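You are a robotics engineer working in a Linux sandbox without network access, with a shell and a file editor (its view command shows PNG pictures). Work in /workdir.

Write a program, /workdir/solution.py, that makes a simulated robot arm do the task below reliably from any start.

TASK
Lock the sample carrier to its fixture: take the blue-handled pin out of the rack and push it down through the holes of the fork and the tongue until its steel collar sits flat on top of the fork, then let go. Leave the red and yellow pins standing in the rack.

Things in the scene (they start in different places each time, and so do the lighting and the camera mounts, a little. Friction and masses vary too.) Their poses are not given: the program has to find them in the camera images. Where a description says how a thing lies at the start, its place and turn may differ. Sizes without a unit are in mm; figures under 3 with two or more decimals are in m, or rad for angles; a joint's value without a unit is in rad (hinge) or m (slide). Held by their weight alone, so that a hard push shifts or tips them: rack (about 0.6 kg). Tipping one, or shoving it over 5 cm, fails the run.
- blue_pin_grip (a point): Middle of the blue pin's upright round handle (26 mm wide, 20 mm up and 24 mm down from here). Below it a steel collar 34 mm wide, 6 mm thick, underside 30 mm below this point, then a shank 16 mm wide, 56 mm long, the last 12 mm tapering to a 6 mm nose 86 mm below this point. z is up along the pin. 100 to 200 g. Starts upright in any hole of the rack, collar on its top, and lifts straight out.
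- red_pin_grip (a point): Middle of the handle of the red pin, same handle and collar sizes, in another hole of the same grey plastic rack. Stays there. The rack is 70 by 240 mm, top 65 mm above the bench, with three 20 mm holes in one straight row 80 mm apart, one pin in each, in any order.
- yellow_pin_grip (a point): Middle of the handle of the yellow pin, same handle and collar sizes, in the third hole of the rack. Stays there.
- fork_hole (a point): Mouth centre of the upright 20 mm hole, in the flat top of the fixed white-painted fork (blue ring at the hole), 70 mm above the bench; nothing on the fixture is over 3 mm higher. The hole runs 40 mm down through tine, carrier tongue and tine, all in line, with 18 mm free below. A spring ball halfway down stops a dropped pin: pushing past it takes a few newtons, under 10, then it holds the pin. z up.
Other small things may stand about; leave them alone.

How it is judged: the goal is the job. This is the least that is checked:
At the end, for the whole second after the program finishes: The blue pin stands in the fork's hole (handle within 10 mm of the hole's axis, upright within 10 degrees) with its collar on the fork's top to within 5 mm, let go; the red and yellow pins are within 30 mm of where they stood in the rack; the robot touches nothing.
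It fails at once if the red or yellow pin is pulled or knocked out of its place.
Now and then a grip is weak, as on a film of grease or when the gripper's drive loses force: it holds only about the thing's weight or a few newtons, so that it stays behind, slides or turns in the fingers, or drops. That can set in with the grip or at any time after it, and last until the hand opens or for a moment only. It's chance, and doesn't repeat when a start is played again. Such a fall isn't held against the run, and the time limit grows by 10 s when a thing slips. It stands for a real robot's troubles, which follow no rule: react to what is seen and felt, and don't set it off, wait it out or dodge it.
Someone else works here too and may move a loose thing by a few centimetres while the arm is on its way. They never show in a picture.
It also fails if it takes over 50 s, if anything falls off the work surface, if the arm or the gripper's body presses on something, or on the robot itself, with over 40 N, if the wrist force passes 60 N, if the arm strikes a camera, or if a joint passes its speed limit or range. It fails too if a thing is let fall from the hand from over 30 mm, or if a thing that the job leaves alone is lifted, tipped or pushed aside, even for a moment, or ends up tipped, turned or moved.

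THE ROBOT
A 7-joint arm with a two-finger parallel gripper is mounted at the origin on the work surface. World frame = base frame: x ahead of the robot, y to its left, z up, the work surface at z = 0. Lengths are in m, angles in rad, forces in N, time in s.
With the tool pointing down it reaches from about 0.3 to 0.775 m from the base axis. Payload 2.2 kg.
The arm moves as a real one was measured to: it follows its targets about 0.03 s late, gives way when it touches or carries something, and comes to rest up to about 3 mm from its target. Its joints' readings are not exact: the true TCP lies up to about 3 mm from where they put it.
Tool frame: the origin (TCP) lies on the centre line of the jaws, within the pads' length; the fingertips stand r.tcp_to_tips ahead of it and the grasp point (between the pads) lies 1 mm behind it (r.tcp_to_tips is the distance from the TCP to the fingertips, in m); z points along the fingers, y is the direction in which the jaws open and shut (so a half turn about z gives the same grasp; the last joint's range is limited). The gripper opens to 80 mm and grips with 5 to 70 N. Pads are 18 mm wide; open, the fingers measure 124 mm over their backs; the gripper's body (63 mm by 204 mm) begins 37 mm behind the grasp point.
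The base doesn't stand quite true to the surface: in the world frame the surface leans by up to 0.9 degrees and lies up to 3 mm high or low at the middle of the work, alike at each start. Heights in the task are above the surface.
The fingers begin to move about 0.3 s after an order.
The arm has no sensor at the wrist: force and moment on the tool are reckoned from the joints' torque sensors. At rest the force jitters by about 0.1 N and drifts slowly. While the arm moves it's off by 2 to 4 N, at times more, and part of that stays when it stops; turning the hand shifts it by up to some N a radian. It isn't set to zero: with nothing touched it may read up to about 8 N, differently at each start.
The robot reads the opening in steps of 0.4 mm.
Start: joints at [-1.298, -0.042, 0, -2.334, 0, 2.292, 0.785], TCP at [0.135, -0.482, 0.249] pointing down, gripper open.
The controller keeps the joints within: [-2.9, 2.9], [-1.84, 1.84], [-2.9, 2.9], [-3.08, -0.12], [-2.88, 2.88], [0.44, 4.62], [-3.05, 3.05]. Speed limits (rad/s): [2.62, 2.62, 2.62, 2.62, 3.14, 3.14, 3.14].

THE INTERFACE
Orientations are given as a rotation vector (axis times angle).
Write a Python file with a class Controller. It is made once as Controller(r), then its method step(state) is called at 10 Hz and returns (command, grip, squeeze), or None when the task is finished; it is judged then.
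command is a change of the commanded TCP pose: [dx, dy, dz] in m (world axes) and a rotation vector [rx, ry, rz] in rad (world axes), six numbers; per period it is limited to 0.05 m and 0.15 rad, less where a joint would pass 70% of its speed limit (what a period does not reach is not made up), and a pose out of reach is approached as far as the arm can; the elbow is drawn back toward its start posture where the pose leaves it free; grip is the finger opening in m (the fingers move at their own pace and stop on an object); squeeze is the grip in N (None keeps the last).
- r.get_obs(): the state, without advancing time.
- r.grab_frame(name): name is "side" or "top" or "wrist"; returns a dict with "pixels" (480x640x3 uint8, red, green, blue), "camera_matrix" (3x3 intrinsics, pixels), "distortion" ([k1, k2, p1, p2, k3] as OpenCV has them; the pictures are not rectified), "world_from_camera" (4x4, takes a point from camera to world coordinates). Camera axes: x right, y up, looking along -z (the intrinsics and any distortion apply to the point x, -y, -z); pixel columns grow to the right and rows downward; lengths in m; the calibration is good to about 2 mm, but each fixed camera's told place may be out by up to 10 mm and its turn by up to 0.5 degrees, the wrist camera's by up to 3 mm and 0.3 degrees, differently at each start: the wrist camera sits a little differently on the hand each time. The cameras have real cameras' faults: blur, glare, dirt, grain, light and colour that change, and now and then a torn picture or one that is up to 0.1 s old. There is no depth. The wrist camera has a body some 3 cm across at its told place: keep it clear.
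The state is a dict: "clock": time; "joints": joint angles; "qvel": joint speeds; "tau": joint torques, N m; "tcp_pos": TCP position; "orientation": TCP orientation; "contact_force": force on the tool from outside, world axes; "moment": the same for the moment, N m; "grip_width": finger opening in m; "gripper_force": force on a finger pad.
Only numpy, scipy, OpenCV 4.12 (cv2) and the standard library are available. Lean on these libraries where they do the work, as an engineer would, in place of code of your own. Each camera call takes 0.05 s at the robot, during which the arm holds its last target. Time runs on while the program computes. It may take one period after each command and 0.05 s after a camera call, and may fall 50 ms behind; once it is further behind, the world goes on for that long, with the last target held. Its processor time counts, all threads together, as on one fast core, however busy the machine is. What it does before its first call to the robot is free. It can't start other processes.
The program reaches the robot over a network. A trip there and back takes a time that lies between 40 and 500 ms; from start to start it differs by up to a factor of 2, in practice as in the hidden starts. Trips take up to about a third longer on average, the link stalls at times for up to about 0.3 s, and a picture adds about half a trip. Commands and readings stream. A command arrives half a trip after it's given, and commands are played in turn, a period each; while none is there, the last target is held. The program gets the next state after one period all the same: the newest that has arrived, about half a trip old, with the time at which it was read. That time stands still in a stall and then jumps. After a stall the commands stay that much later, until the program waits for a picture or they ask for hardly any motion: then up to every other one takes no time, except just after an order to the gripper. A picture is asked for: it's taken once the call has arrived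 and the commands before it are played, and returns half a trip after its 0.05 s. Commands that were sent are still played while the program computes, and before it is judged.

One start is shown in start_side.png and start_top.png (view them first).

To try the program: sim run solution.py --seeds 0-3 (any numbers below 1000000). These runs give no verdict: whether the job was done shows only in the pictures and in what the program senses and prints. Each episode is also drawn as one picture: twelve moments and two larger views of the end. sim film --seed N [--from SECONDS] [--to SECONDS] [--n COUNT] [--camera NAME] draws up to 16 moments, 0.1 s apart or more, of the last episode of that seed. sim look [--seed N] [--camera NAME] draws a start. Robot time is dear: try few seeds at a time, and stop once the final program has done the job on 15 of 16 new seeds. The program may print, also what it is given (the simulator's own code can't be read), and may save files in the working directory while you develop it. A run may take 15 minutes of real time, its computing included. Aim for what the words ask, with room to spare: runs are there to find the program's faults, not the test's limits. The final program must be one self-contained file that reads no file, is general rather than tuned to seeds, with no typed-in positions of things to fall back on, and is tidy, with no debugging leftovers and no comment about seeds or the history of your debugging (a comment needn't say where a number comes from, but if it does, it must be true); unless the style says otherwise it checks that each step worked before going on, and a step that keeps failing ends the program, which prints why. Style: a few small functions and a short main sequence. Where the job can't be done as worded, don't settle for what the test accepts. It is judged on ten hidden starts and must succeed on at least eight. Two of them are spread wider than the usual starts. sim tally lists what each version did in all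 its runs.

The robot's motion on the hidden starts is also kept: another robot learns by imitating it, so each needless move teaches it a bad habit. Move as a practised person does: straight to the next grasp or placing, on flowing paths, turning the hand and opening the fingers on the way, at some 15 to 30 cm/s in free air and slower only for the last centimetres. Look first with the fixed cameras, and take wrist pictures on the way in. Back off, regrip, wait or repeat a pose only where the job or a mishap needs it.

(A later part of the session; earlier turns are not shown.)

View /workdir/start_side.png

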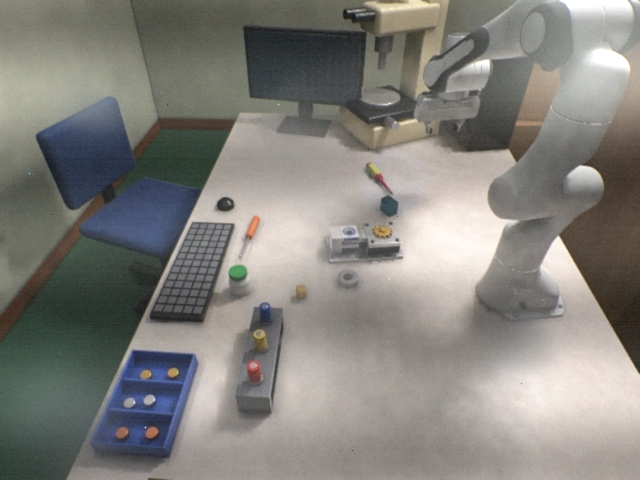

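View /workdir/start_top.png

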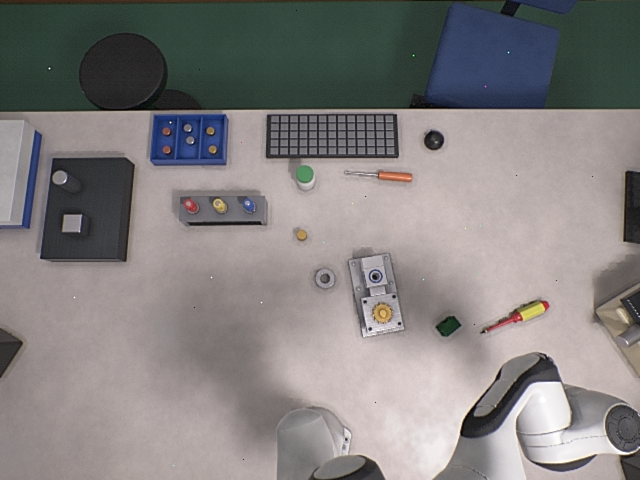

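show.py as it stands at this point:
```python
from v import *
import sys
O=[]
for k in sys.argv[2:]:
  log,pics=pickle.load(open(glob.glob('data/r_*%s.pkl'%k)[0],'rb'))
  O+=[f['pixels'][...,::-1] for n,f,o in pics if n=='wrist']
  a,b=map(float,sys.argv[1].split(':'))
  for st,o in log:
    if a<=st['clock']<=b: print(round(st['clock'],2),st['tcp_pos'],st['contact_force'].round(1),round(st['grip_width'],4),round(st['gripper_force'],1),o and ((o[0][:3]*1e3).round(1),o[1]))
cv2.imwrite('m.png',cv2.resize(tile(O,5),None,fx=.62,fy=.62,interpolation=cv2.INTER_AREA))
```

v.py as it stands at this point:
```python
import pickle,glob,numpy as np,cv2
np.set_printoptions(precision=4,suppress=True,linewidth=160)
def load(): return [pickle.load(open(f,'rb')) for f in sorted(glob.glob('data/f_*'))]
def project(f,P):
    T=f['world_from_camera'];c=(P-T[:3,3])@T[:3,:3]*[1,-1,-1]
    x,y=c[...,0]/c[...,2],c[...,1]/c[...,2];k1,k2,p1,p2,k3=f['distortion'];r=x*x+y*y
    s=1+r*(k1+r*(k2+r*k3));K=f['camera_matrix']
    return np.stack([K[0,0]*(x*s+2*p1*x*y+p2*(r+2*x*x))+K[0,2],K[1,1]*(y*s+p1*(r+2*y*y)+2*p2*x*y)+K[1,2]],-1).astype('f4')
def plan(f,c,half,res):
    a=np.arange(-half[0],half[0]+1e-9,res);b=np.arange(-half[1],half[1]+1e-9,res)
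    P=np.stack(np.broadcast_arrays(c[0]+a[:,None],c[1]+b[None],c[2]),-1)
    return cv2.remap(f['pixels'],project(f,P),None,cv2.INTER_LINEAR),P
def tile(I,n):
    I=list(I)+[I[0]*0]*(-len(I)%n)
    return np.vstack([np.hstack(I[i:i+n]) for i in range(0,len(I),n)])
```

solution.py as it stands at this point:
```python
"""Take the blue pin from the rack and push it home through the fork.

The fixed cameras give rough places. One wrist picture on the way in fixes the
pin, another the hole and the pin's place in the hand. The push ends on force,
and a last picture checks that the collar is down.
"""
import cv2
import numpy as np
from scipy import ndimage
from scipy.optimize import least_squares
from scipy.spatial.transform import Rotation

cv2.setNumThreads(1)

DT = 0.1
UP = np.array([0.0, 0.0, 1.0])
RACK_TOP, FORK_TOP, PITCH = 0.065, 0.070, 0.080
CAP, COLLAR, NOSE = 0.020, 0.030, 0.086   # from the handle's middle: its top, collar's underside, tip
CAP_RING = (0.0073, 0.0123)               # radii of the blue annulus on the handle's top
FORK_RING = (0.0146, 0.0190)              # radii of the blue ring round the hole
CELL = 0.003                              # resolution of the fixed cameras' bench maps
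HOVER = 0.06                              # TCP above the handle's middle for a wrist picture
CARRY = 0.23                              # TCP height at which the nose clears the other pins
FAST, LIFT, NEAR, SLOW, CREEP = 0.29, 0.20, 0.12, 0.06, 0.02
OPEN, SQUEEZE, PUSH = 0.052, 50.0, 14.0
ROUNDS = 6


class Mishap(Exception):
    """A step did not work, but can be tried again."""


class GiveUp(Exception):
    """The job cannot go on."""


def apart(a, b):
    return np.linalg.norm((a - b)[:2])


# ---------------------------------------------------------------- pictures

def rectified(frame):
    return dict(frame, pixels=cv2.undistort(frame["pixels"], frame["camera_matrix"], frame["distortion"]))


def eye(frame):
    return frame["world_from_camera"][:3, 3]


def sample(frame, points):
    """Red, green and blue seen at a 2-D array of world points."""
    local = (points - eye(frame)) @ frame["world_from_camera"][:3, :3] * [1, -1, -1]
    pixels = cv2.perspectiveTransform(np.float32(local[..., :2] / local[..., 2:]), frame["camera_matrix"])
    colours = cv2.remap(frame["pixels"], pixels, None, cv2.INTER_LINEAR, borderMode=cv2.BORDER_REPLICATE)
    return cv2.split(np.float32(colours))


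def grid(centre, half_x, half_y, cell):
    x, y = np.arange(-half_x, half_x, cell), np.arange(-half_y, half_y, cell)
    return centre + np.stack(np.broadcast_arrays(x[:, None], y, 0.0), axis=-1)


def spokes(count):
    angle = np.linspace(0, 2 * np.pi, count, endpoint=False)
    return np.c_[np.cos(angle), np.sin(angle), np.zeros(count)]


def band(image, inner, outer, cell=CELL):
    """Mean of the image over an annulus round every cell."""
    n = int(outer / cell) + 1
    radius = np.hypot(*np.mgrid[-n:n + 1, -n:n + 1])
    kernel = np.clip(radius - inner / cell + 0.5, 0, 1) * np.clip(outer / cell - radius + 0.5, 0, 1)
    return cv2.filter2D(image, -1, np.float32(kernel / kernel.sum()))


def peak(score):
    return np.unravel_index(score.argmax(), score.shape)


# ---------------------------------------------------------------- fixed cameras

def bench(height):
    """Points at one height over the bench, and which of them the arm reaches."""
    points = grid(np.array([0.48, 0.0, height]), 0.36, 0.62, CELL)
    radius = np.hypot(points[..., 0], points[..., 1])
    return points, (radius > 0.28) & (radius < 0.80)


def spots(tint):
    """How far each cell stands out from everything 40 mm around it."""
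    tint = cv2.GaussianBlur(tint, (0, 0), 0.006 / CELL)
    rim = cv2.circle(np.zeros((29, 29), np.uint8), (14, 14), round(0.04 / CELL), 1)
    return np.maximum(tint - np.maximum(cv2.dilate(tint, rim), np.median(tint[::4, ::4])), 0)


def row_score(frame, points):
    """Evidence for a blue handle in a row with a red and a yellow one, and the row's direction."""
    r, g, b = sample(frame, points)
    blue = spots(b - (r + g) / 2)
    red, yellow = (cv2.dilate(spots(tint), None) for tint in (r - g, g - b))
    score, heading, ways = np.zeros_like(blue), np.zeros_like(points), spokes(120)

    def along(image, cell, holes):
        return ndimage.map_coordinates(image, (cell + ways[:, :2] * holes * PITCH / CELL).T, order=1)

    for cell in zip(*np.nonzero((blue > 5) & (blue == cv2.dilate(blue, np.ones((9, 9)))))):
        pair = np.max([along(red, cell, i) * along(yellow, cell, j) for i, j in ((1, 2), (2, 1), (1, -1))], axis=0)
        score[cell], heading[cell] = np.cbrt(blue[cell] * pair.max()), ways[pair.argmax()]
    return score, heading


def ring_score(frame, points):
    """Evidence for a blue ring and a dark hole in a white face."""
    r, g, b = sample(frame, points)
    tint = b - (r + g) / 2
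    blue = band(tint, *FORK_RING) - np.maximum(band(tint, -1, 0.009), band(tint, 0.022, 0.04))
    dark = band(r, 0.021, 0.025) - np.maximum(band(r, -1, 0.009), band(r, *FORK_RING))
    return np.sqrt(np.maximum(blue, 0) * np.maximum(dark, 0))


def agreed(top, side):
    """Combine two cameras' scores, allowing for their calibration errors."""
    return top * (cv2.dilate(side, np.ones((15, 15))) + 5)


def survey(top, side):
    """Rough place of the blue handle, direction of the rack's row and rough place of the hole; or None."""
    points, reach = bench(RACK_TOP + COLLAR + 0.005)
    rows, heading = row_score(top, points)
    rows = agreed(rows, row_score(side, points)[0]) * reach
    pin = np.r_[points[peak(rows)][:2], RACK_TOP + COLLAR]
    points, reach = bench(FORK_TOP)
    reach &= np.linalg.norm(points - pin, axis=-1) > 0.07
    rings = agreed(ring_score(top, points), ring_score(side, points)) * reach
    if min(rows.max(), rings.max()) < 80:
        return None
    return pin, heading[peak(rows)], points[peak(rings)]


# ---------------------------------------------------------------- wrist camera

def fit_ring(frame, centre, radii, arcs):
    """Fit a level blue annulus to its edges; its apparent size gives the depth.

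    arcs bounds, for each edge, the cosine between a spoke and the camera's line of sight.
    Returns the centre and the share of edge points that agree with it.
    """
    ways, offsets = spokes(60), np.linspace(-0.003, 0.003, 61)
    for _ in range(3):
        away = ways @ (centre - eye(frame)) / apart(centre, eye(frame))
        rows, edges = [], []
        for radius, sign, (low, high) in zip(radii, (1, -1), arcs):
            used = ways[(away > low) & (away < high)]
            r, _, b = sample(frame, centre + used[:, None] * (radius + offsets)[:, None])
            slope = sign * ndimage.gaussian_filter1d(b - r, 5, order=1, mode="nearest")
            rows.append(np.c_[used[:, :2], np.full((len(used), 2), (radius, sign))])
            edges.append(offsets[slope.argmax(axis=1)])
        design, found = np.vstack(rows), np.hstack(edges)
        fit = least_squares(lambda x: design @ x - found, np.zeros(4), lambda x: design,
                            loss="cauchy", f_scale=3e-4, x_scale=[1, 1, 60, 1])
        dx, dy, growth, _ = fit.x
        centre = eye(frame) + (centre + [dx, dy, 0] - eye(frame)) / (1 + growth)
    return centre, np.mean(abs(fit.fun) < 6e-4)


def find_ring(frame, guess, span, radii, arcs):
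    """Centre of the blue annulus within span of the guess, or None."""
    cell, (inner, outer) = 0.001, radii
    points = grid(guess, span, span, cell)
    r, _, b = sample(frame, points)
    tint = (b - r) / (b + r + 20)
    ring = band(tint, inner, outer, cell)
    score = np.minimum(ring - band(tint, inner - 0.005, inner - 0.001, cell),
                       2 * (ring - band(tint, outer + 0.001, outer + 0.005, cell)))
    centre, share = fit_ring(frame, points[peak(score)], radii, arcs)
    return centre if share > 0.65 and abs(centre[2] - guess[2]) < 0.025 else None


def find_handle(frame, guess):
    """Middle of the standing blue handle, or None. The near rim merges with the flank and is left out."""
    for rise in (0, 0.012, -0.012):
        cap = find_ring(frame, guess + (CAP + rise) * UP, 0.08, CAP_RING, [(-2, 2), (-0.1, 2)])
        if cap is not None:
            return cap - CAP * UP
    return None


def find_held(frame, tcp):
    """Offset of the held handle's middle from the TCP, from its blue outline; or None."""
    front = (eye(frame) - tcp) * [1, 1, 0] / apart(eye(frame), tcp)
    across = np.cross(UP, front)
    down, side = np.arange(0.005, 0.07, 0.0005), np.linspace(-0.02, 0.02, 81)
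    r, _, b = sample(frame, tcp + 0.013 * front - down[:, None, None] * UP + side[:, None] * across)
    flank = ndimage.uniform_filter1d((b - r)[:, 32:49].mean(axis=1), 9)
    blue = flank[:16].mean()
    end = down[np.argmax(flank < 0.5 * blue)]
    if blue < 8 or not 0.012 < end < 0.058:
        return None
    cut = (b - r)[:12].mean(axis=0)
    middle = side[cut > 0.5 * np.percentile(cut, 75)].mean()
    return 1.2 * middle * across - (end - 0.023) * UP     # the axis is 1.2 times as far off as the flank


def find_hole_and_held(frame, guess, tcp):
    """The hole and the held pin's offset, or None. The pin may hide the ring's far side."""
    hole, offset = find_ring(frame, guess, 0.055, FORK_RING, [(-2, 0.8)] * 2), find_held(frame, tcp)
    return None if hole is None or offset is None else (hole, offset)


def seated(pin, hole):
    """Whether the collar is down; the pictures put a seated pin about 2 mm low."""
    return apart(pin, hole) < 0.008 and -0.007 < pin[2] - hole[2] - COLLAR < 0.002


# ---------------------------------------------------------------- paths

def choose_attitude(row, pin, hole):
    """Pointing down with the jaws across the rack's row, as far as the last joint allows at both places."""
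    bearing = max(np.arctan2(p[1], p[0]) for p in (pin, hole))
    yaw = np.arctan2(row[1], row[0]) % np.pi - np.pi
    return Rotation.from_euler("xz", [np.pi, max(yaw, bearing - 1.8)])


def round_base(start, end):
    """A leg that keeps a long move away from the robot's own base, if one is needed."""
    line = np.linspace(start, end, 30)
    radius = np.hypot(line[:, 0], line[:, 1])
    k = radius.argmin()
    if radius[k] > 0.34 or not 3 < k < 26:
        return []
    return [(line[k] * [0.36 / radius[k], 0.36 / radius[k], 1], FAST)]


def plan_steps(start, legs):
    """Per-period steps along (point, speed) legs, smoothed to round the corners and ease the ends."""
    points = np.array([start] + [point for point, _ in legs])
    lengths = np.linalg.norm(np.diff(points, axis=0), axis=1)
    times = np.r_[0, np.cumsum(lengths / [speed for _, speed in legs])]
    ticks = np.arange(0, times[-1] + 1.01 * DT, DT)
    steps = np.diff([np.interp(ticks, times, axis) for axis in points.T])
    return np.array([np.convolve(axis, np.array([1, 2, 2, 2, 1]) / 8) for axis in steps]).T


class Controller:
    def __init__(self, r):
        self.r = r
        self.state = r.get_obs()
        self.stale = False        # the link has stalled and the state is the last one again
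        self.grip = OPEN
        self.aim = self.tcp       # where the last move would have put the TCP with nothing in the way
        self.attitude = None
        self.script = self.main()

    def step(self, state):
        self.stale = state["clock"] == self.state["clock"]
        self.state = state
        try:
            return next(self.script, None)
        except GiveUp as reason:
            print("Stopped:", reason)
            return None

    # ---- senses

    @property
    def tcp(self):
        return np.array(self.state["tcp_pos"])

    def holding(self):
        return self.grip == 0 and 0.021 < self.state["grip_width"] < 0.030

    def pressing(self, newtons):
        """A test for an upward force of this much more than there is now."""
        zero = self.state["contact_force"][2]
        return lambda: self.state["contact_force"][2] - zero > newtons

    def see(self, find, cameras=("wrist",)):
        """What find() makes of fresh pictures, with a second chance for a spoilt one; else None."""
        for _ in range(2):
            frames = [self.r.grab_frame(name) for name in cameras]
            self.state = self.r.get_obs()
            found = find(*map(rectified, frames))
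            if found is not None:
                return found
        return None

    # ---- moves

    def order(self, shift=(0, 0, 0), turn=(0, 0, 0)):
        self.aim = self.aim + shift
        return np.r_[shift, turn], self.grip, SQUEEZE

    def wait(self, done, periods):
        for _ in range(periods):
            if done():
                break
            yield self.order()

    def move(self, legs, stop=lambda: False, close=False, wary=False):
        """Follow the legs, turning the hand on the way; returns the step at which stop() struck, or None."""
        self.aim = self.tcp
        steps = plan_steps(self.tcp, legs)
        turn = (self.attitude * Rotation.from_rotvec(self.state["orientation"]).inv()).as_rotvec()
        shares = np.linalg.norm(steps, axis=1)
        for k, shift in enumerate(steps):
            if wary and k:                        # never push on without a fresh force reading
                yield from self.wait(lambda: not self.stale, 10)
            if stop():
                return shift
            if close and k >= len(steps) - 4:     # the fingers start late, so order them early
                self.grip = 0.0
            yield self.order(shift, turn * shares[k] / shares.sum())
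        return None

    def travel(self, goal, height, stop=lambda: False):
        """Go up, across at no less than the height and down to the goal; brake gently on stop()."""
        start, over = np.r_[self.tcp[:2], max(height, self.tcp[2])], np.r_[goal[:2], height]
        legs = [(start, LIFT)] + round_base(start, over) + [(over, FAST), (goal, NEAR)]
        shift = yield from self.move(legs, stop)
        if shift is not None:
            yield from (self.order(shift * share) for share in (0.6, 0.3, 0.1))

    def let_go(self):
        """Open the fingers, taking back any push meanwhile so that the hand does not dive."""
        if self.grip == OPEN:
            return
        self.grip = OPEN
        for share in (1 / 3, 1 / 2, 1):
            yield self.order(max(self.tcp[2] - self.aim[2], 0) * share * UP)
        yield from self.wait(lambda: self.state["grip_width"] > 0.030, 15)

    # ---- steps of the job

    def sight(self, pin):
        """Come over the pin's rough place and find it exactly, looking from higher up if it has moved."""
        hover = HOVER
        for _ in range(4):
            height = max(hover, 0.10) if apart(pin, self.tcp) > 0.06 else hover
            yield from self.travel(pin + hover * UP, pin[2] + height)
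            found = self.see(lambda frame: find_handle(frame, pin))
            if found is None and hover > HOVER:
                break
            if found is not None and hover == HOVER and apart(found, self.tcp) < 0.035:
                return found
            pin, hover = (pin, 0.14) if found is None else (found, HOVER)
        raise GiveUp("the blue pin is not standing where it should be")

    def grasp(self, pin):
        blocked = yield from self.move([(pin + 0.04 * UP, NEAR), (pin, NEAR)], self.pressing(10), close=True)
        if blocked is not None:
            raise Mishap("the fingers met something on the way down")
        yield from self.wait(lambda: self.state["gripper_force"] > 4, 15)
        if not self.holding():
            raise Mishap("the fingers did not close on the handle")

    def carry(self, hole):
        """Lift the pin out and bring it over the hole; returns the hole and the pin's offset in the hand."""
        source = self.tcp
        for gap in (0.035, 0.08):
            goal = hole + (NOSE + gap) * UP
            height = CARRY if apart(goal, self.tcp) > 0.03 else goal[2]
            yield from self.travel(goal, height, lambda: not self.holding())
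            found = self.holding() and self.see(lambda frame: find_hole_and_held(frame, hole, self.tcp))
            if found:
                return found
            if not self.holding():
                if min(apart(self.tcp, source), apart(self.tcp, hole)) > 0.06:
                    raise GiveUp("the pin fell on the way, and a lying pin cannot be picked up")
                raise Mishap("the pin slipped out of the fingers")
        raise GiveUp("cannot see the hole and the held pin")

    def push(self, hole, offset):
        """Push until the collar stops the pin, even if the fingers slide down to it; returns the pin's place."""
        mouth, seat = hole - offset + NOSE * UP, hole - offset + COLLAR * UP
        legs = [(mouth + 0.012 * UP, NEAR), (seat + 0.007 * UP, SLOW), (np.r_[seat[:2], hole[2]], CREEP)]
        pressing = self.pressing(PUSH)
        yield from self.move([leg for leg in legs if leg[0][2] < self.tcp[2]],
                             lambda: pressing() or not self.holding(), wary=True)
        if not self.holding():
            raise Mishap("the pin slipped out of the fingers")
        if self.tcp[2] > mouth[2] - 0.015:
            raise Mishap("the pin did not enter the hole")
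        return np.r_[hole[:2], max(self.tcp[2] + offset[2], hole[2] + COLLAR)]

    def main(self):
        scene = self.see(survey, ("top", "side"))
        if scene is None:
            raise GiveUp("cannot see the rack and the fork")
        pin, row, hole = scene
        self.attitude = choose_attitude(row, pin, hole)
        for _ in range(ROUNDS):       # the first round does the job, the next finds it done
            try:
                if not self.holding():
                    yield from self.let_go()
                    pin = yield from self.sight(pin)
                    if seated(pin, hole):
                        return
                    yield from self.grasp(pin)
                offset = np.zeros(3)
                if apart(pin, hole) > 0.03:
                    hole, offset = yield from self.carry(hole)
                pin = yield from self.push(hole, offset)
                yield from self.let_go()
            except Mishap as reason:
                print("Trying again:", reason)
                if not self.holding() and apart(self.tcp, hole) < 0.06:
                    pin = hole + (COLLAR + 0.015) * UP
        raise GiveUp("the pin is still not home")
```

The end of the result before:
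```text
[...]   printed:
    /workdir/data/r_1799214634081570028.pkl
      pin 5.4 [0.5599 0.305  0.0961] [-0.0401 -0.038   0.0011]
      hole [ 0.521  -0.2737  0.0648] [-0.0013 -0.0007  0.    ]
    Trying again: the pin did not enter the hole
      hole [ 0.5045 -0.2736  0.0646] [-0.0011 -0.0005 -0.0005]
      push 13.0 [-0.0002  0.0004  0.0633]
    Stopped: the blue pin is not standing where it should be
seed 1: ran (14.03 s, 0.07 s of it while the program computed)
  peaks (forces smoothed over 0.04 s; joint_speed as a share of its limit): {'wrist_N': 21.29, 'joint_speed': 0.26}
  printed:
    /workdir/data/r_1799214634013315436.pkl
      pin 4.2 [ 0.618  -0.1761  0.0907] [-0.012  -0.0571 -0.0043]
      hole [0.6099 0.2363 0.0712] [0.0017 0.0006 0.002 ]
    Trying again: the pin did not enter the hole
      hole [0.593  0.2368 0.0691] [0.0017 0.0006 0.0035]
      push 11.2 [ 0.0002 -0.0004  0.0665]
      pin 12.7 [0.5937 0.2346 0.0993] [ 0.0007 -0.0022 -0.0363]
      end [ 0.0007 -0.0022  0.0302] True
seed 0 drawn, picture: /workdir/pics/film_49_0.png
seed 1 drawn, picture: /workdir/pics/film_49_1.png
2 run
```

```bash
cd /workdir; python3 show.py 10.5:18 570028 | awk 'NR%2'; python3 show.py 0:-1 570028 315436
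```

View /workdir/m.png

```text
10.57 [ 0.5109 -0.2759  0.187 ] [ 0.   1.  -1.7] 0.0253 50.0 (array([ 3.2,  1. , -8.3]), 0.0)
10.77 [ 0.5169 -0.2737  0.1711] [-0.   1.8 -2.4] 0.0253 50.0 (array([ 1.3,  0.4, -7.2]), 0.0)
10.96 [ 0.5214 -0.2726  0.1552] [ 0.9  2.1 -3.9] 0.0253 50.0 (array([ 0.,  0., -6.]), 0.0)
11.17 [ 0.5228 -0.2737  0.1496] [-2.4  1.8 10.8] 0.0253 50.0 (array([ 0.,  0., -6.]), 0.0)
11.35 [ 0.5233 -0.2752  0.1488] [-6.9  2.6 30.8] 0.0253 50.0 (array([-0.3,  0.1,  7.1]), 0.0)
11.57 [ 0.5234 -0.2748  0.1494] [-3.6  2.6 13.5] 0.0253 50.0 (array([-0.5,  0.2,  9.2]), 0.0)
11.76 [ 0.5225 -0.2728  0.1527] [ 0.3  1.3 -5.7] 0.0253 50.0 (array([-0.3,  0.1,  2.1]), 0.0)
12.13 [ 0.5201 -0.2721  0.1666] [ 1.5  1.6 -4.3] 0.0253 50.0 (array([-3.3, -0.1, -1.8]), 0.0)
12.32 [ 0.5176 -0.2729  0.1645] [ 1.4  2.6 -3.1] 0.0253 50.0 (array([-3.7, -0.2, -4.7]), 0.0)
12.53 [ 0.5092 -0.2731  0.1569] [ 1.6  1.7 -3.8] 0.0253 50.0 (array([-0.5, -0. , -5.9]), 0.0)
12.72 [ 0.505  -0.2725  0.1485] [ 1.1  2.2 -3. ] 0.0253 50.0 (array([ 0.,  0., -6.]), 0.0)
12.93 [ 0.5053 -0.2726  0.134 ] [ 0.9  1.2 -2.8] 0.0253 50.0 (array([ 0.,  0., -6.]), 0.0)
13.13 [ 0.5052 -0.2737  0.1234] [ 0.4  0.5 -0.7] 0.0253 50.0 (array([0., 0., 0.]), 0.052)
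13.32 [ 0.5054 -0.2739  0.1219] [-1.1  0.2 -2.8] 0.0253 50.0 (array([0., 0., 0.]), 0.052)
13.53 [ 0.5059 -0.2734  0.1225] [-0.2  1.2 -1.7] 0.0312 0.0 (array([0. , 0. , 2.5]), 0.052)
13.73 [ 0.5063 -0.2733  0.1237] [ 0.9  1.1 -2.9] 0.0502 0.0 (array([ 0. ,  0. , 12.5]), 0.052)
13.93 [ 0.5068 -0.2736  0.1399] [-0.   1.3 -3.6] 0.0521 0.0 (array([-0.3, -0.1, 13.9]), 0.052)
14.12 [ 0.5062 -0.2734  0.1729] [ 0.7  2.1 -2.6] 0.0521 0.0 (array([-0.3, -0.1,  3.9]), 0.052)
14.33 [ 0.5049 -0.2733  0.1883] [ 0.3  1.4 -2.6] 0.0521 0.0 (array([0. , 0. , 2.5]), 0.052)
14.88 [ 0.5049 -0.2734  0.1893] [ 0.7  1.  -3.8] 0.0521 0.0 (array([ 0. ,  0. , 12.5]), 0.052)
15.07 [ 0.5055 -0.2738  0.2079] [ 0.4  0.7 -3.2] 0.0521 0.0 (array([-0.1, -0.1, 17.4]), 0.052)
15.28 [ 0.5051 -0.2735  0.2449] [ 1.   1.1 -2.6] 0.0521 0.0 (array([-0.1, -0.1,  7.4]), 0.052)
15.47 [ 0.5046 -0.2735  0.2661] [-0.1  1.2 -3. ] 0.0521 0.0 (array([-0.4,  0.6, -3.6]), 0.052)
15.85 [ 0.5038 -0.2728  0.2661] [-0.2  0.9 -1.4] 0.0521 0.0 (array([ -1.9,   2.8, -17.8]), 0.052)
16.04 [ 0.5006 -0.2686  0.2403] [ 1.1  0.6 -0.4] 0.0521 0.0 (array([ -2.3,   3.5, -22.3]), 0.052)
16.25 [ 0.4954 -0.2613  0.1892] [ 0.3  1.3 -1.7] 0.0521 0.0 (array([-0.8,  1.2, -8. ]), 0.052)
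16.4 [ 0.4935 -0.2584  0.1683] [-0.4  1.3 -3.2] 0.0521 0.0 (array([0. , 0. , 2.5]), 0.052)
16.97 [ 0.4935 -0.2579  0.1657] [ 0.7  1.4 -3.6] 0.0521 0.0 (array([ 0. ,  0. , 12.5]), 0.052)
17.18 [ 0.4943 -0.2582  0.1852] [ 0.5  1.5 -4.3] 0.0521 0.0 (array([ 0.1,  0. , 17.5]), 0.052)
17.38 [ 0.4941 -0.2578  0.2212] [ 0.9  0.5 -2.8] 0.0521 0.0 (array([0.2, 0. , 7.5]), 0.052)
17.57 [ 0.4942 -0.2575  0.2426] [-0.1  0.5 -3.9] 0.0521 0.0 (array([0., 0., 0.]), 0.052)
```

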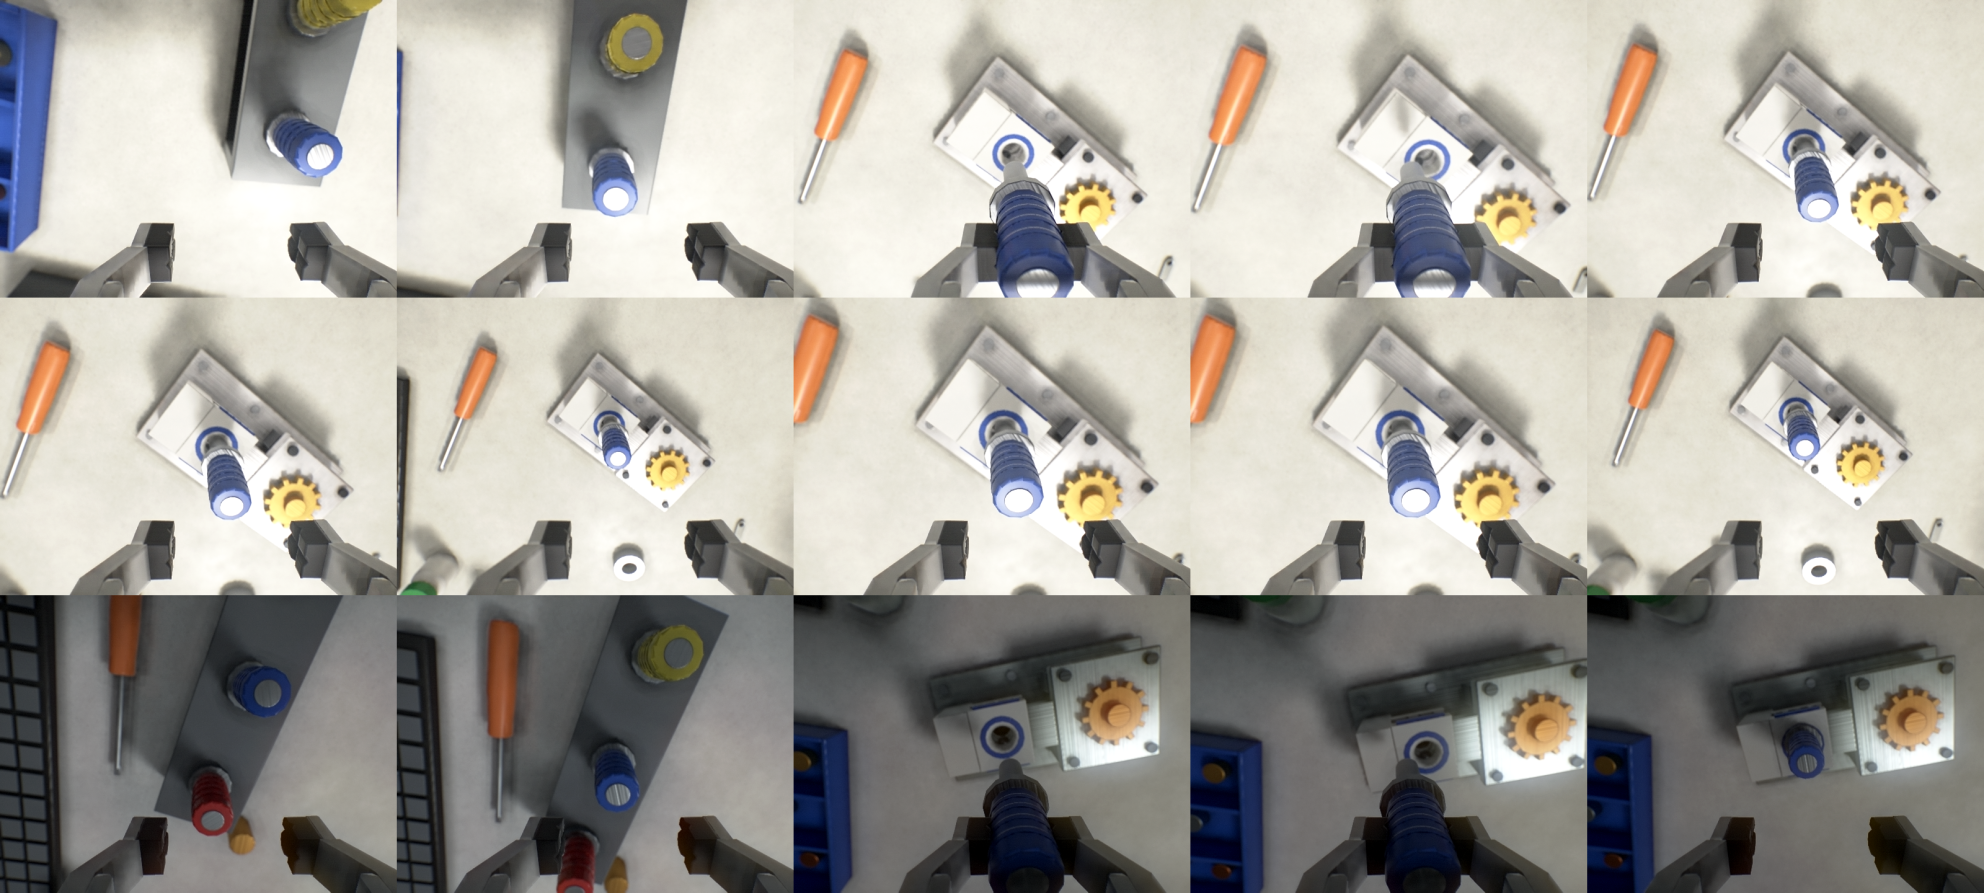

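```bash
cd /workdir; cat > t8.py <<'E'
from v import *
import solution as S
log,pics=pickle.load(open(glob.glob('data/r_*570028.pkl')[0],'rb'))
O=[]
for n,f,o in pics[6:]:
  f=S.rectified(f);guess=np.array([.5045,-.2736,.1279+.02])
  cell,(inner,outer)=.001,S.CAP_RING;P=S.grid(guess,.08,.08,cell);r,g,b=S.sample(f,P);t=(b-r)/(b+r+20)
  ring=S.band(t,inner,outer,cell);sc=np.minimum(ring-S.band(t,inner-.005,inner-.001,cell),2*(ring-S.band(t,outer+.001,outer+.005,cell)))
  O+=[cv2.merge([b,g,r]).astype('u1'),cv2.cvtColor(np.clip(sc*1500,0,255).astype('u1'),8)];print(o['tcp_pos'])
  for k in range(3):
    i=S.peak(sc);print('   ',P[i],round(sc[i],3),*S.fit_ring(f,P[i],S.CAP_RING,[(-2,2),(-.1,2)]));sc=np.where(np.linalg.norm(P-P[i],axis=2)<.01,-1,sc)
cv2.imwrite('m.png',cv2.resize(tile(O,4),None,fx=2,fy=2))
E
python3 t8.py
```

View /workdir/m.png

```text
[ 0.5047 -0.2734  0.1884]
    [ 0.5185 -0.2996  0.1479] 0.139 [ 0.5182 -0.3005  0.1527] 0.5652173913043478
    [ 0.4985 -0.2676  0.1479] 0.123 [ 0.4895 -0.2512  0.1211] 0.8152173913043478
    [ 0.4925 -0.2876  0.1479] 0.047 [ 0.4826 -0.275   0.1168] 0.5869565217391305
[ 0.5047 -0.2734  0.1884]
    [ 0.5185 -0.2996  0.1479] 0.139 [ 0.5182 -0.3006  0.1528] 0.5543478260869565
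    [ 0.4985 -0.2676  0.1479] 0.123 [ 0.4894 -0.251   0.1209] 0.8043478260869565
    [ 0.4925 -0.2876  0.1479] 0.046 [ 0.4794 -0.2712  0.1073] 0.532608695652174
[ 0.5047 -0.2736  0.2679]
    [ 0.4985 -0.2666  0.1479] 0.175 [ 0.4937 -0.2574  0.1241] 0.8804347826086957
    [ 0.5165 -0.2946  0.1479] 0.151 [ 0.5186 -0.3004  0.1838] 0.5434782608695652
    [ 0.4915 -0.2836  0.1479] 0.056 [ 0.491  -0.2852  0.1565] 0.43478260869565216
[ 0.4932 -0.2577  0.1648]
    [ 0.4985 -0.2676  0.1479] 0.119 [ 0.4915 -0.2547  0.1268] 0.8152173913043478
    [ 0.5145 -0.2966  0.1479] 0.099 [ 0.5135 -0.2942  0.1437] 0.5652173913043478
    [ 0.4915 -0.2876  0.1479] 0.044 [ 0.4935 -0.2899  0.1477] 0.4891304347826087
[ 0.4932 -0.2577  0.1648]
    [ 0.4985 -0.2676  0.1479] 0.119 [ 0.4914 -0.2545  0.1265] 0.8043478260869565
    [ 0.5145 -0.2966  0.1479] 0.1 [ 0.5135 -0.2942  0.1432] 0.5652173913043478
    [ 0.4915 -0.2876  0.1479] 0.043 [ 0.4941 -0.2907  0.1496] 0.5217391304347826
[ 0.4944 -0.2574  0.2448]
    [ 0.4985 -0.2666  0.1479] 0.195 [ 0.4948 -0.2597  0.1285] 0.8804347826086957
    [ 0.5135 -0.2916  0.1479] 0.134 [ 0.5143 -0.2926  0.1499] 0.42391304347826086
    [ 0.4835 -0.2776  0.1479] 0.059 [ 0.4808 -0.2736  0.1387] 0.3804347826086957
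```

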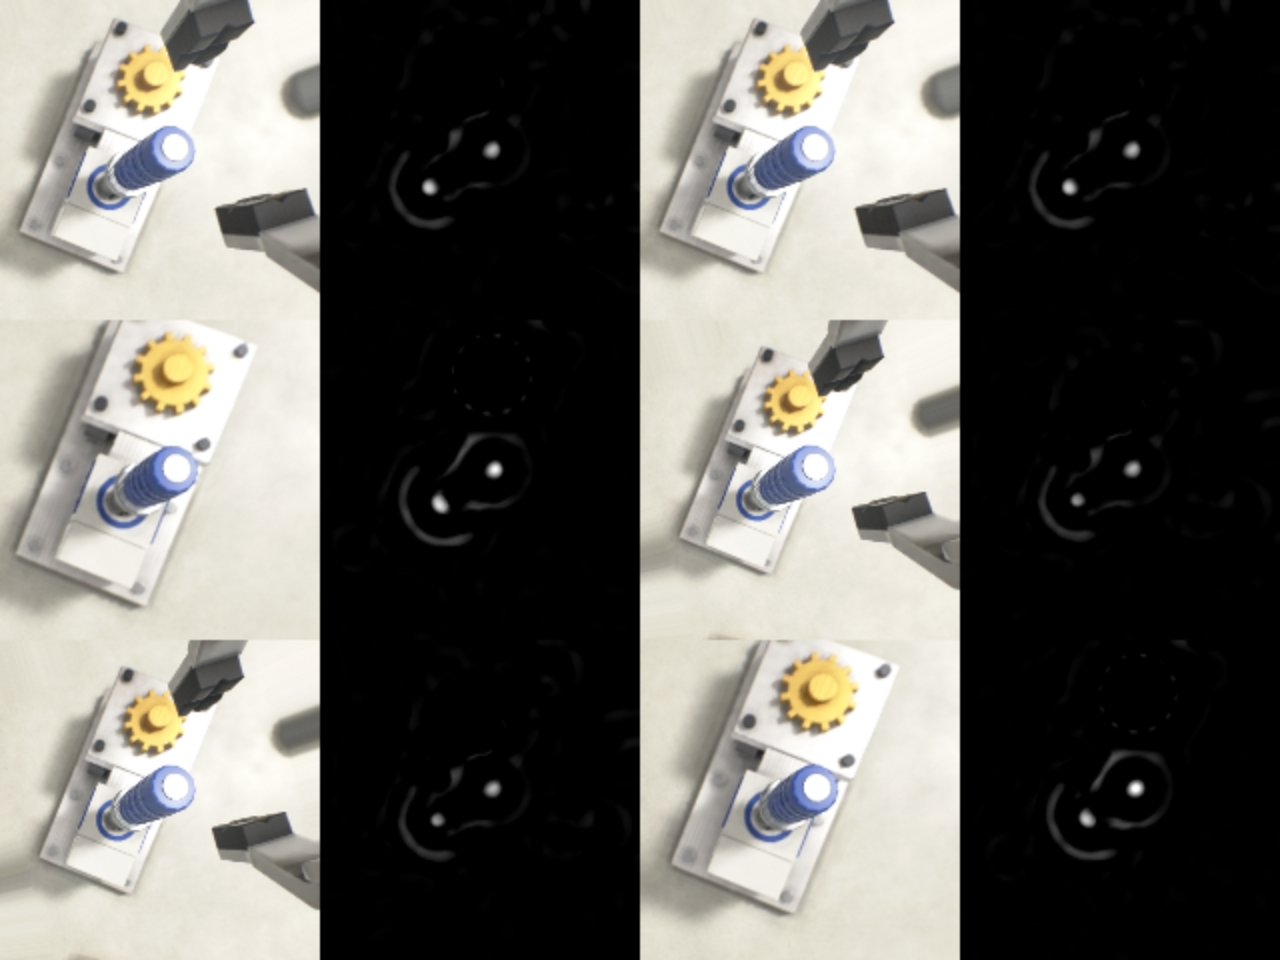

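```bash
cd /workdir; python3 - <<'E'
s=open('solution.py').read()
a=s.index('    def let_go(self)');b=s.index('    # ---- steps of the job')
s=s[:a]+'''    def relax(self):
        """Take back any push, so that the hand neither dives when freed nor rises short."""
        for share in (1 / 3, 1 / 2, 1):
            yield self.order(max(self.tcp[2] - self.aim[2], 0) * share * UP)

    def let_go(self):
        self.grip = OPEN
        yield from self.relax()
        yield from self.wait(lambda: self.state["grip_width"] > 0.030, 15)

'''+s[b:]
a=s.index('    def grasp(self')
s=s[:a]+'''    def grasp(self, pin):
        blocked = yield from self.move([(pin + 0.04 * UP, NEAR), (pin, NEAR)], self.pressing(10), close=True)
        if blocked is not None:
            raise Mishap("the fingers met something on the way down")
        yield from self.wait(lambda: self.state["gripper_force"] > 4, 15)
        if not self.holding():
            raise Mishap("the fingers did not close on the handle")

    def carry(self, source, hole):
        """Lift the pin out and bring it over the hole; returns the hole and the pin's offset in the hand."""
        for gap in (0.035, 0.08):
            goal = hole + (NOSE + gap) * UP
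            height = CARRY if apart(goal, self.tcp) > 0.03 else goal[2]
            yield from self.travel(goal, height, lambda: not self.holding())
            found = self.holding() and self.see(lambda frame: find_hole_and_held(frame, hole, self.tcp))
            if found:
                return found
            if not self.holding():
                if apart(self.tcp, source) > 0.06:
                    raise GiveUp("the pin fell on the way, and this program cannot pick up a lying pin")
                raise Mishap("the pin slipped out of the fingers")
        raise GiveUp("cannot see the hole and the held pin")

    def push(self, hole, offset):
        """Push until the collar stops the pin, even if the fingers must slide down to it."""
        mouth, seat = hole - offset + NOSE * UP, hole - offset + COLLAR * UP
        legs = [(mouth + 0.012 * UP, NEAR), (seat + 0.007 * UP, SLOW), (np.r_[seat[:2], hole[2]], CREEP)]
        pressing = self.pressing(PUSH)
        yield from self.move(legs, lambda: pressing() or not self.holding(), wary=True)
        if self.holding() and self.tcp[2] > mouth[2] - 0.015:
            raise Mishap("the pin did not enter the hole")

    def insert(self, pin, hole):
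        """Bring the pin from the rack into the hole, trying again after a mishap; returns the hole."""
        for _ in range(TRIES):
            try:
                if not self.holding():
                    pin = yield from self.sight(pin)
                    yield from self.grasp(pin)
                hole, offset = yield from self.carry(pin, hole)
                yield from self.push(hole, offset)
                return hole
            except Mishap as reason:
                print("Mishap:", reason)
                yield from self.relax() if self.holding() else self.let_go()
        raise GiveUp(f"the pin is not in the hole after {TRIES} tries")

    def press_home(self, hole):
        """Press on the pin's top with shut fingertips, feel that it is down, and rise again."""
        start, top = self.tcp, hole + (COLLAR + CAP + self.r.tcp_to_tips) * UP
        self.grip = 0.004
        yield from self.wait(lambda: self.state["grip_width"] < 0.008, 15)
        legs = [(top + 0.007 * UP, SLOW), (top - 0.018 * UP, CREEP)]
        yield from self.move(legs, self.pressing(PUSH), wary=True)
        yield from self.relax()
        home = -0.008 < self.tcp[2] - top[2] < 0.002
        yield from self.move([(start, LIFT)])
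        if not home:
            raise GiveUp("pressing did not find the pin down on its collar")

    def main(self):
        scene = self.see(survey, ("top", "side"))
        if scene is None:
            raise GiveUp("cannot see the rack and the fork")
        pin, row, hole = scene
        self.attitude = choose_attitude(row, pin, hole)
        hole = yield from self.insert(pin, hole)
        yield from self.let_go()
        yield from self.move([(hole + (COLLAR + 0.075) * UP, LIFT)])
        pin = self.see(lambda frame: find_handle(frame, hole + COLLAR * UP))
        if pin is None or not seated(pin, hole):
            print("Mishap: the pin does not look seated")
            yield from self.press_home(hole)
'''
s=s.replace("ROUNDS = 6","TRIES = 4")
open('solution.py','w').write(s)
E
cat >> inj.py <<'E'
    def relax(s):
        print('  relax at', s.tcp - s.h); yield from super().relax()
E
cat solution.py tail.py inj.py > devi.py; sim run devi.py --seeds 0,2
```

```text
seed 0: ran (19.02 s, 0.07 s of it while the program computed)
  peaks (forces smoothed over 0.04 s; joint_speed as a share of its limit): {'wrist_N': 32.07, 'joint_speed': 0.38}
  printed:
    /workdir/data/r_1799214737958006555.pkl
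      pin 5.4 [0.5599 0.305  0.0961] [-0.0401 -0.038   0.0011]
      hole [ 0.521  -0.2737  0.0648] [-0.0013 -0.0007  0.    ]
    Mishap: the pin did not enter the hole
      relax at [ 0.002  -0.0007  0.0843]
      hole [ 0.5048 -0.2736  0.0645] [-0.0013 -0.0007  0.    ]
      push 13.4 [-0.0005  0.0004  0.065 ]
      relax at [0.0008 0.001  0.065 ]
      end [0.0155 0.0004 0.0577] False
    Mishap: the pin does not look seated
      relax at [-0.002  -0.001   0.0752]
    Stopped: pressing did not find the pin down on its collar
seed 2: ran (20.27 s, 0.13 s of it while the program computed)
  peaks (forces smoothed over 0.04 s; joint_speed as a share of its limit): {'wrist_N': 21.93, 'joint_speed': 0.46}
  printed:
    /workdir/data/r_1799214737971698876.pkl
      pin 6.3 [0.568  0.3761 0.0956] [-0.044  -0.0389  0.0006]
      hole [ 0.5277 -0.3135  0.0635] [-0.0008 -0.0005  0.001 ]
    Mishap: the pin did not enter the hole
      relax at [ 0.0015 -0.0002  0.0845]
      hole [ 0.5116 -0.3133  0.0633] [-0.001  -0.0006  0.0005]
      push 14.7 [-0.0005  0.0001  0.0633]
      relax at [0.0005 0.0008 0.0628]
      end [0.0032 0.0373 0.0281] False
    Mishap: the pin does not look seated
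      relax at [-0.0005 -0.0034  0.0803]
    Stopped: pressing did not find the pin down on its collar
seed 0 drawn, picture: /workdir/pics/film_51_0.png
seed 2 drawn, picture: /workdir/pics/film_51_2.png
2 run
```

```bash
cd /workdir; python3 show.py 15.3:19 006555; echo;python3 show.py 17:19 698876; sim film --seed 0 --from 14.5 --to 18 --n 8 --camera wrist; sim film --seed 2 --from 16 --to 19.5 --n 8 --camera wrist
```

```text
15.31 [ 0.5049 -0.2734  0.1704] [ 0.6  1.  -3.6] 0.0435 0.0 (array([0., 0., 0.]), 0.004)
15.41 [ 0.5049 -0.2734  0.1704] [ 0.6  0.8 -3.5] 0.034 0.0 (array([0., 0., 0.]), 0.004)
15.51 [ 0.5049 -0.2734  0.1704] [ 0.5  0.8 -3.7] 0.0237 0.0 (array([0., 0., 0.]), 0.004)
15.61 [ 0.5049 -0.2734  0.1703] [ 0.3  0.8 -3.7] 0.0138 0.0 (array([0., 0., 0.]), 0.004)
15.69 [ 0.5049 -0.2734  0.1703] [ 0.5  0.9 -3.7] 0.0063 0.0 (array([-0. , -0. , -0.7]), 0.004)
15.81 [ 0.5049 -0.2734  0.1703] [ 0.6  0.6 -3.6] 0.0043 0.0 (array([-0. , -0. , -2.2]), 0.004)
15.91 [ 0.5049 -0.2734  0.1703] [ 0.4  1.3 -3.5] 0.004 0.0 (array([-0. , -0. , -3.7]), 0.004)
16.01 [ 0.5046 -0.2732  0.1689] [ 0.6  1.5 -2.5] 0.004 0.0 (array([-0. , -0. , -5.2]), 0.004)
16.1 [ 0.5044 -0.2732  0.1658] [ 0.8  1.7 -1.9] 0.004 0.0 (array([-0., -0., -6.]), 0.004)
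16.2 [ 0.5045 -0.2733  0.1607] [ 0.8  1.2 -1.8] 0.004 0.0 (array([-0., -0., -6.]), 0.004)
16.31 [ 0.5044 -0.2733  0.1539] [-0.2  1.2 -1.3] 0.004 0.0 (array([-0. , -0. , -5.9]), 0.004)
16.4 [ 0.5045 -0.2734  0.1485] [-0.8  1.4 -0.3] 0.004 0.8 (array([-0. , -0. , -5.3]), 0.004)
16.5 [ 0.5043 -0.2738  0.1442] [-1.9  2.4  5.3] 0.004 3.9 (array([-0. , -0. , -4.3]), 0.004)
16.61 [ 0.5036 -0.2745  0.1425] [-2.9  2.6  7.6] 0.004 4.7 (array([-0. , -0. , -3.3]), 0.004)
16.71 [ 0.5028 -0.2746  0.1397] [-7.2  3.6 15.5] 0.004 9.1 (array([0. , 0. , 4.1]), 0.004)
16.81 [ 0.5026 -0.2752  0.1388] [-8.6  4.  18.8] 0.004 10.8 (array([0. , 0. , 3.6]), 0.004)
16.91 [ 0.5012 -0.275   0.1368] [-8.   2.3 12.1] 0.004 7.6 (array([0. , 0. , 1.7]), 0.004)
17.01 [ 0.5011 -0.2748  0.1366] [-7.4  1.7  6.2] 0.004 4.7 (array([0.3, 0.1, 2.5]), 0.004)
17.11 [ 0.5027 -0.2743  0.137 ] [ 0.8  0.9 -1.9] 0.004 0.0 (array([0.8, 0.3, 6.7]), 0.004)
17.21 [ 0.5051 -0.2729  0.1377] [ 0.6  1.8 -2.9] 0.004 0.0 (array([1. , 0.3, 8.5]), 0.004)
17.31 [ 0.506  -0.2736  0.1402] [ 0.   1.1 -4.2] 0.004 0.0 (array([1. , 0.3, 8.5]), 0.004)
17.39 [ 0.5068 -0.2739  0.1467] [ 1.3  0.  -4. ] 0.004 0.0 (array([0.7, 0.2, 6. ]), 0.004)
17.5 [ 0.5078 -0.2734  0.1585] [ 0.1 -0.5 -3.7] 0.004 0.0 (array([0.2, 0.1, 1.7]), 0.004)
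17.61 [ 0.5084 -0.2727  0.1674] [-0.5  1.5 -4.2] 0.004 0.0 None

17.07 [ 0.5113 -0.3133  0.1692] [-0.5  0.6 -2.7] 0.0051 0.0 (array([ 0. , -0. , -0.7]), 0.004)
17.17 [ 0.5113 -0.3132  0.1692] [-0.6  0.4 -2.5] 0.004 0.0 (array([ 0. , -0. , -2.2]), 0.004)
17.27 [ 0.5113 -0.3132  0.1692] [-0.5  0.3 -2.6] 0.004 0.0 (array([ 0. , -0. , -3.7]), 0.004)
17.37 [ 0.5111 -0.3131  0.1682] [-0.6  0.5 -1.6] 0.004 0.0 (array([ 0. , -0. , -5.2]), 0.004)
17.47 [ 0.5108 -0.3129  0.1651] [-0.2  0.  -2.4] 0.004 0.0 (array([ 0., -0., -6.]), 0.004)
17.57 [ 0.511  -0.313   0.1595] [-0.1 -0.3 -1.6] 0.004 0.0 (array([ 0., -0., -6.]), 0.004)
17.67 [ 0.5109 -0.313   0.1538] [ 0.  -0.4 -1.7] 0.004 0.0 (array([ 0. , -0. , -5.9]), 0.004)
17.77 [ 0.5114 -0.3135  0.1484] [-0.9 -1.   4.9] 0.004 3.6 (array([ 0. , -0. , -5.3]), 0.004)
17.87 [ 0.5114 -0.3151  0.1466] [-1.6 -2.   7.8] 0.004 4.4 (array([ 0. , -0. , -4.3]), 0.004)
17.97 [ 0.511  -0.3167  0.1437] [-2.4 -4.3 13. ] 0.004 7.0 (array([0. , 0. , 4.7]), 0.004)
18.06 [ 0.5105 -0.3186  0.1406] [-3.7 -6.3 14.9] 0.004 7.9 (array([0. , 0. , 3.1]), 0.004)
18.17 [ 0.5101 -0.3197  0.1387] [-4.  -6.8  8.7] 0.004 4.6 (array([0. , 0. , 1.3]), 0.004)
18.27 [ 0.5098 -0.3192  0.1389] [-2.4 -4.   4.2] 0.004 2.3 (array([0.1, 0.5, 2.5]), 0.004)
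18.37 [ 0.5114 -0.3153  0.1387] [-1.  -0.6  0.5] 0.004 0.7 (array([0.3, 1.2, 6.2]), 0.004)
18.47 [ 0.5124 -0.3135  0.1392] [-0.7  0.1 -1.3] 0.004 0.0 (array([0.4, 1.5, 7.6]), 0.004)
18.57 [ 0.5123 -0.3132  0.1425] [-0.3  0.3 -3.4] 0.004 0.0 (array([0.4, 1.5, 7.6]), 0.004)
18.67 [ 0.5125 -0.3121  0.1508] [ 0.7 -1.2 -2.8] 0.004 0.0 (array([0.3, 1. , 5.1]), 0.004)
18.77 [ 0.5127 -0.31    0.1602] [ 0.   0.3 -2.7] 0.004 0.0 (array([0.1, 0.3, 1.3]), 0.004)
18.87 [ 0.5127 -0.3086  0.1667] [ 0.4  0.4 -1.7] 0.004 0.0 None
picture: /workdir/pics/part_0_0.png
picture: /workdir/pics/part_1_2.png
```

View /workdir/pics/part_0_0.png

View /workdir/pics/part_1_2.png

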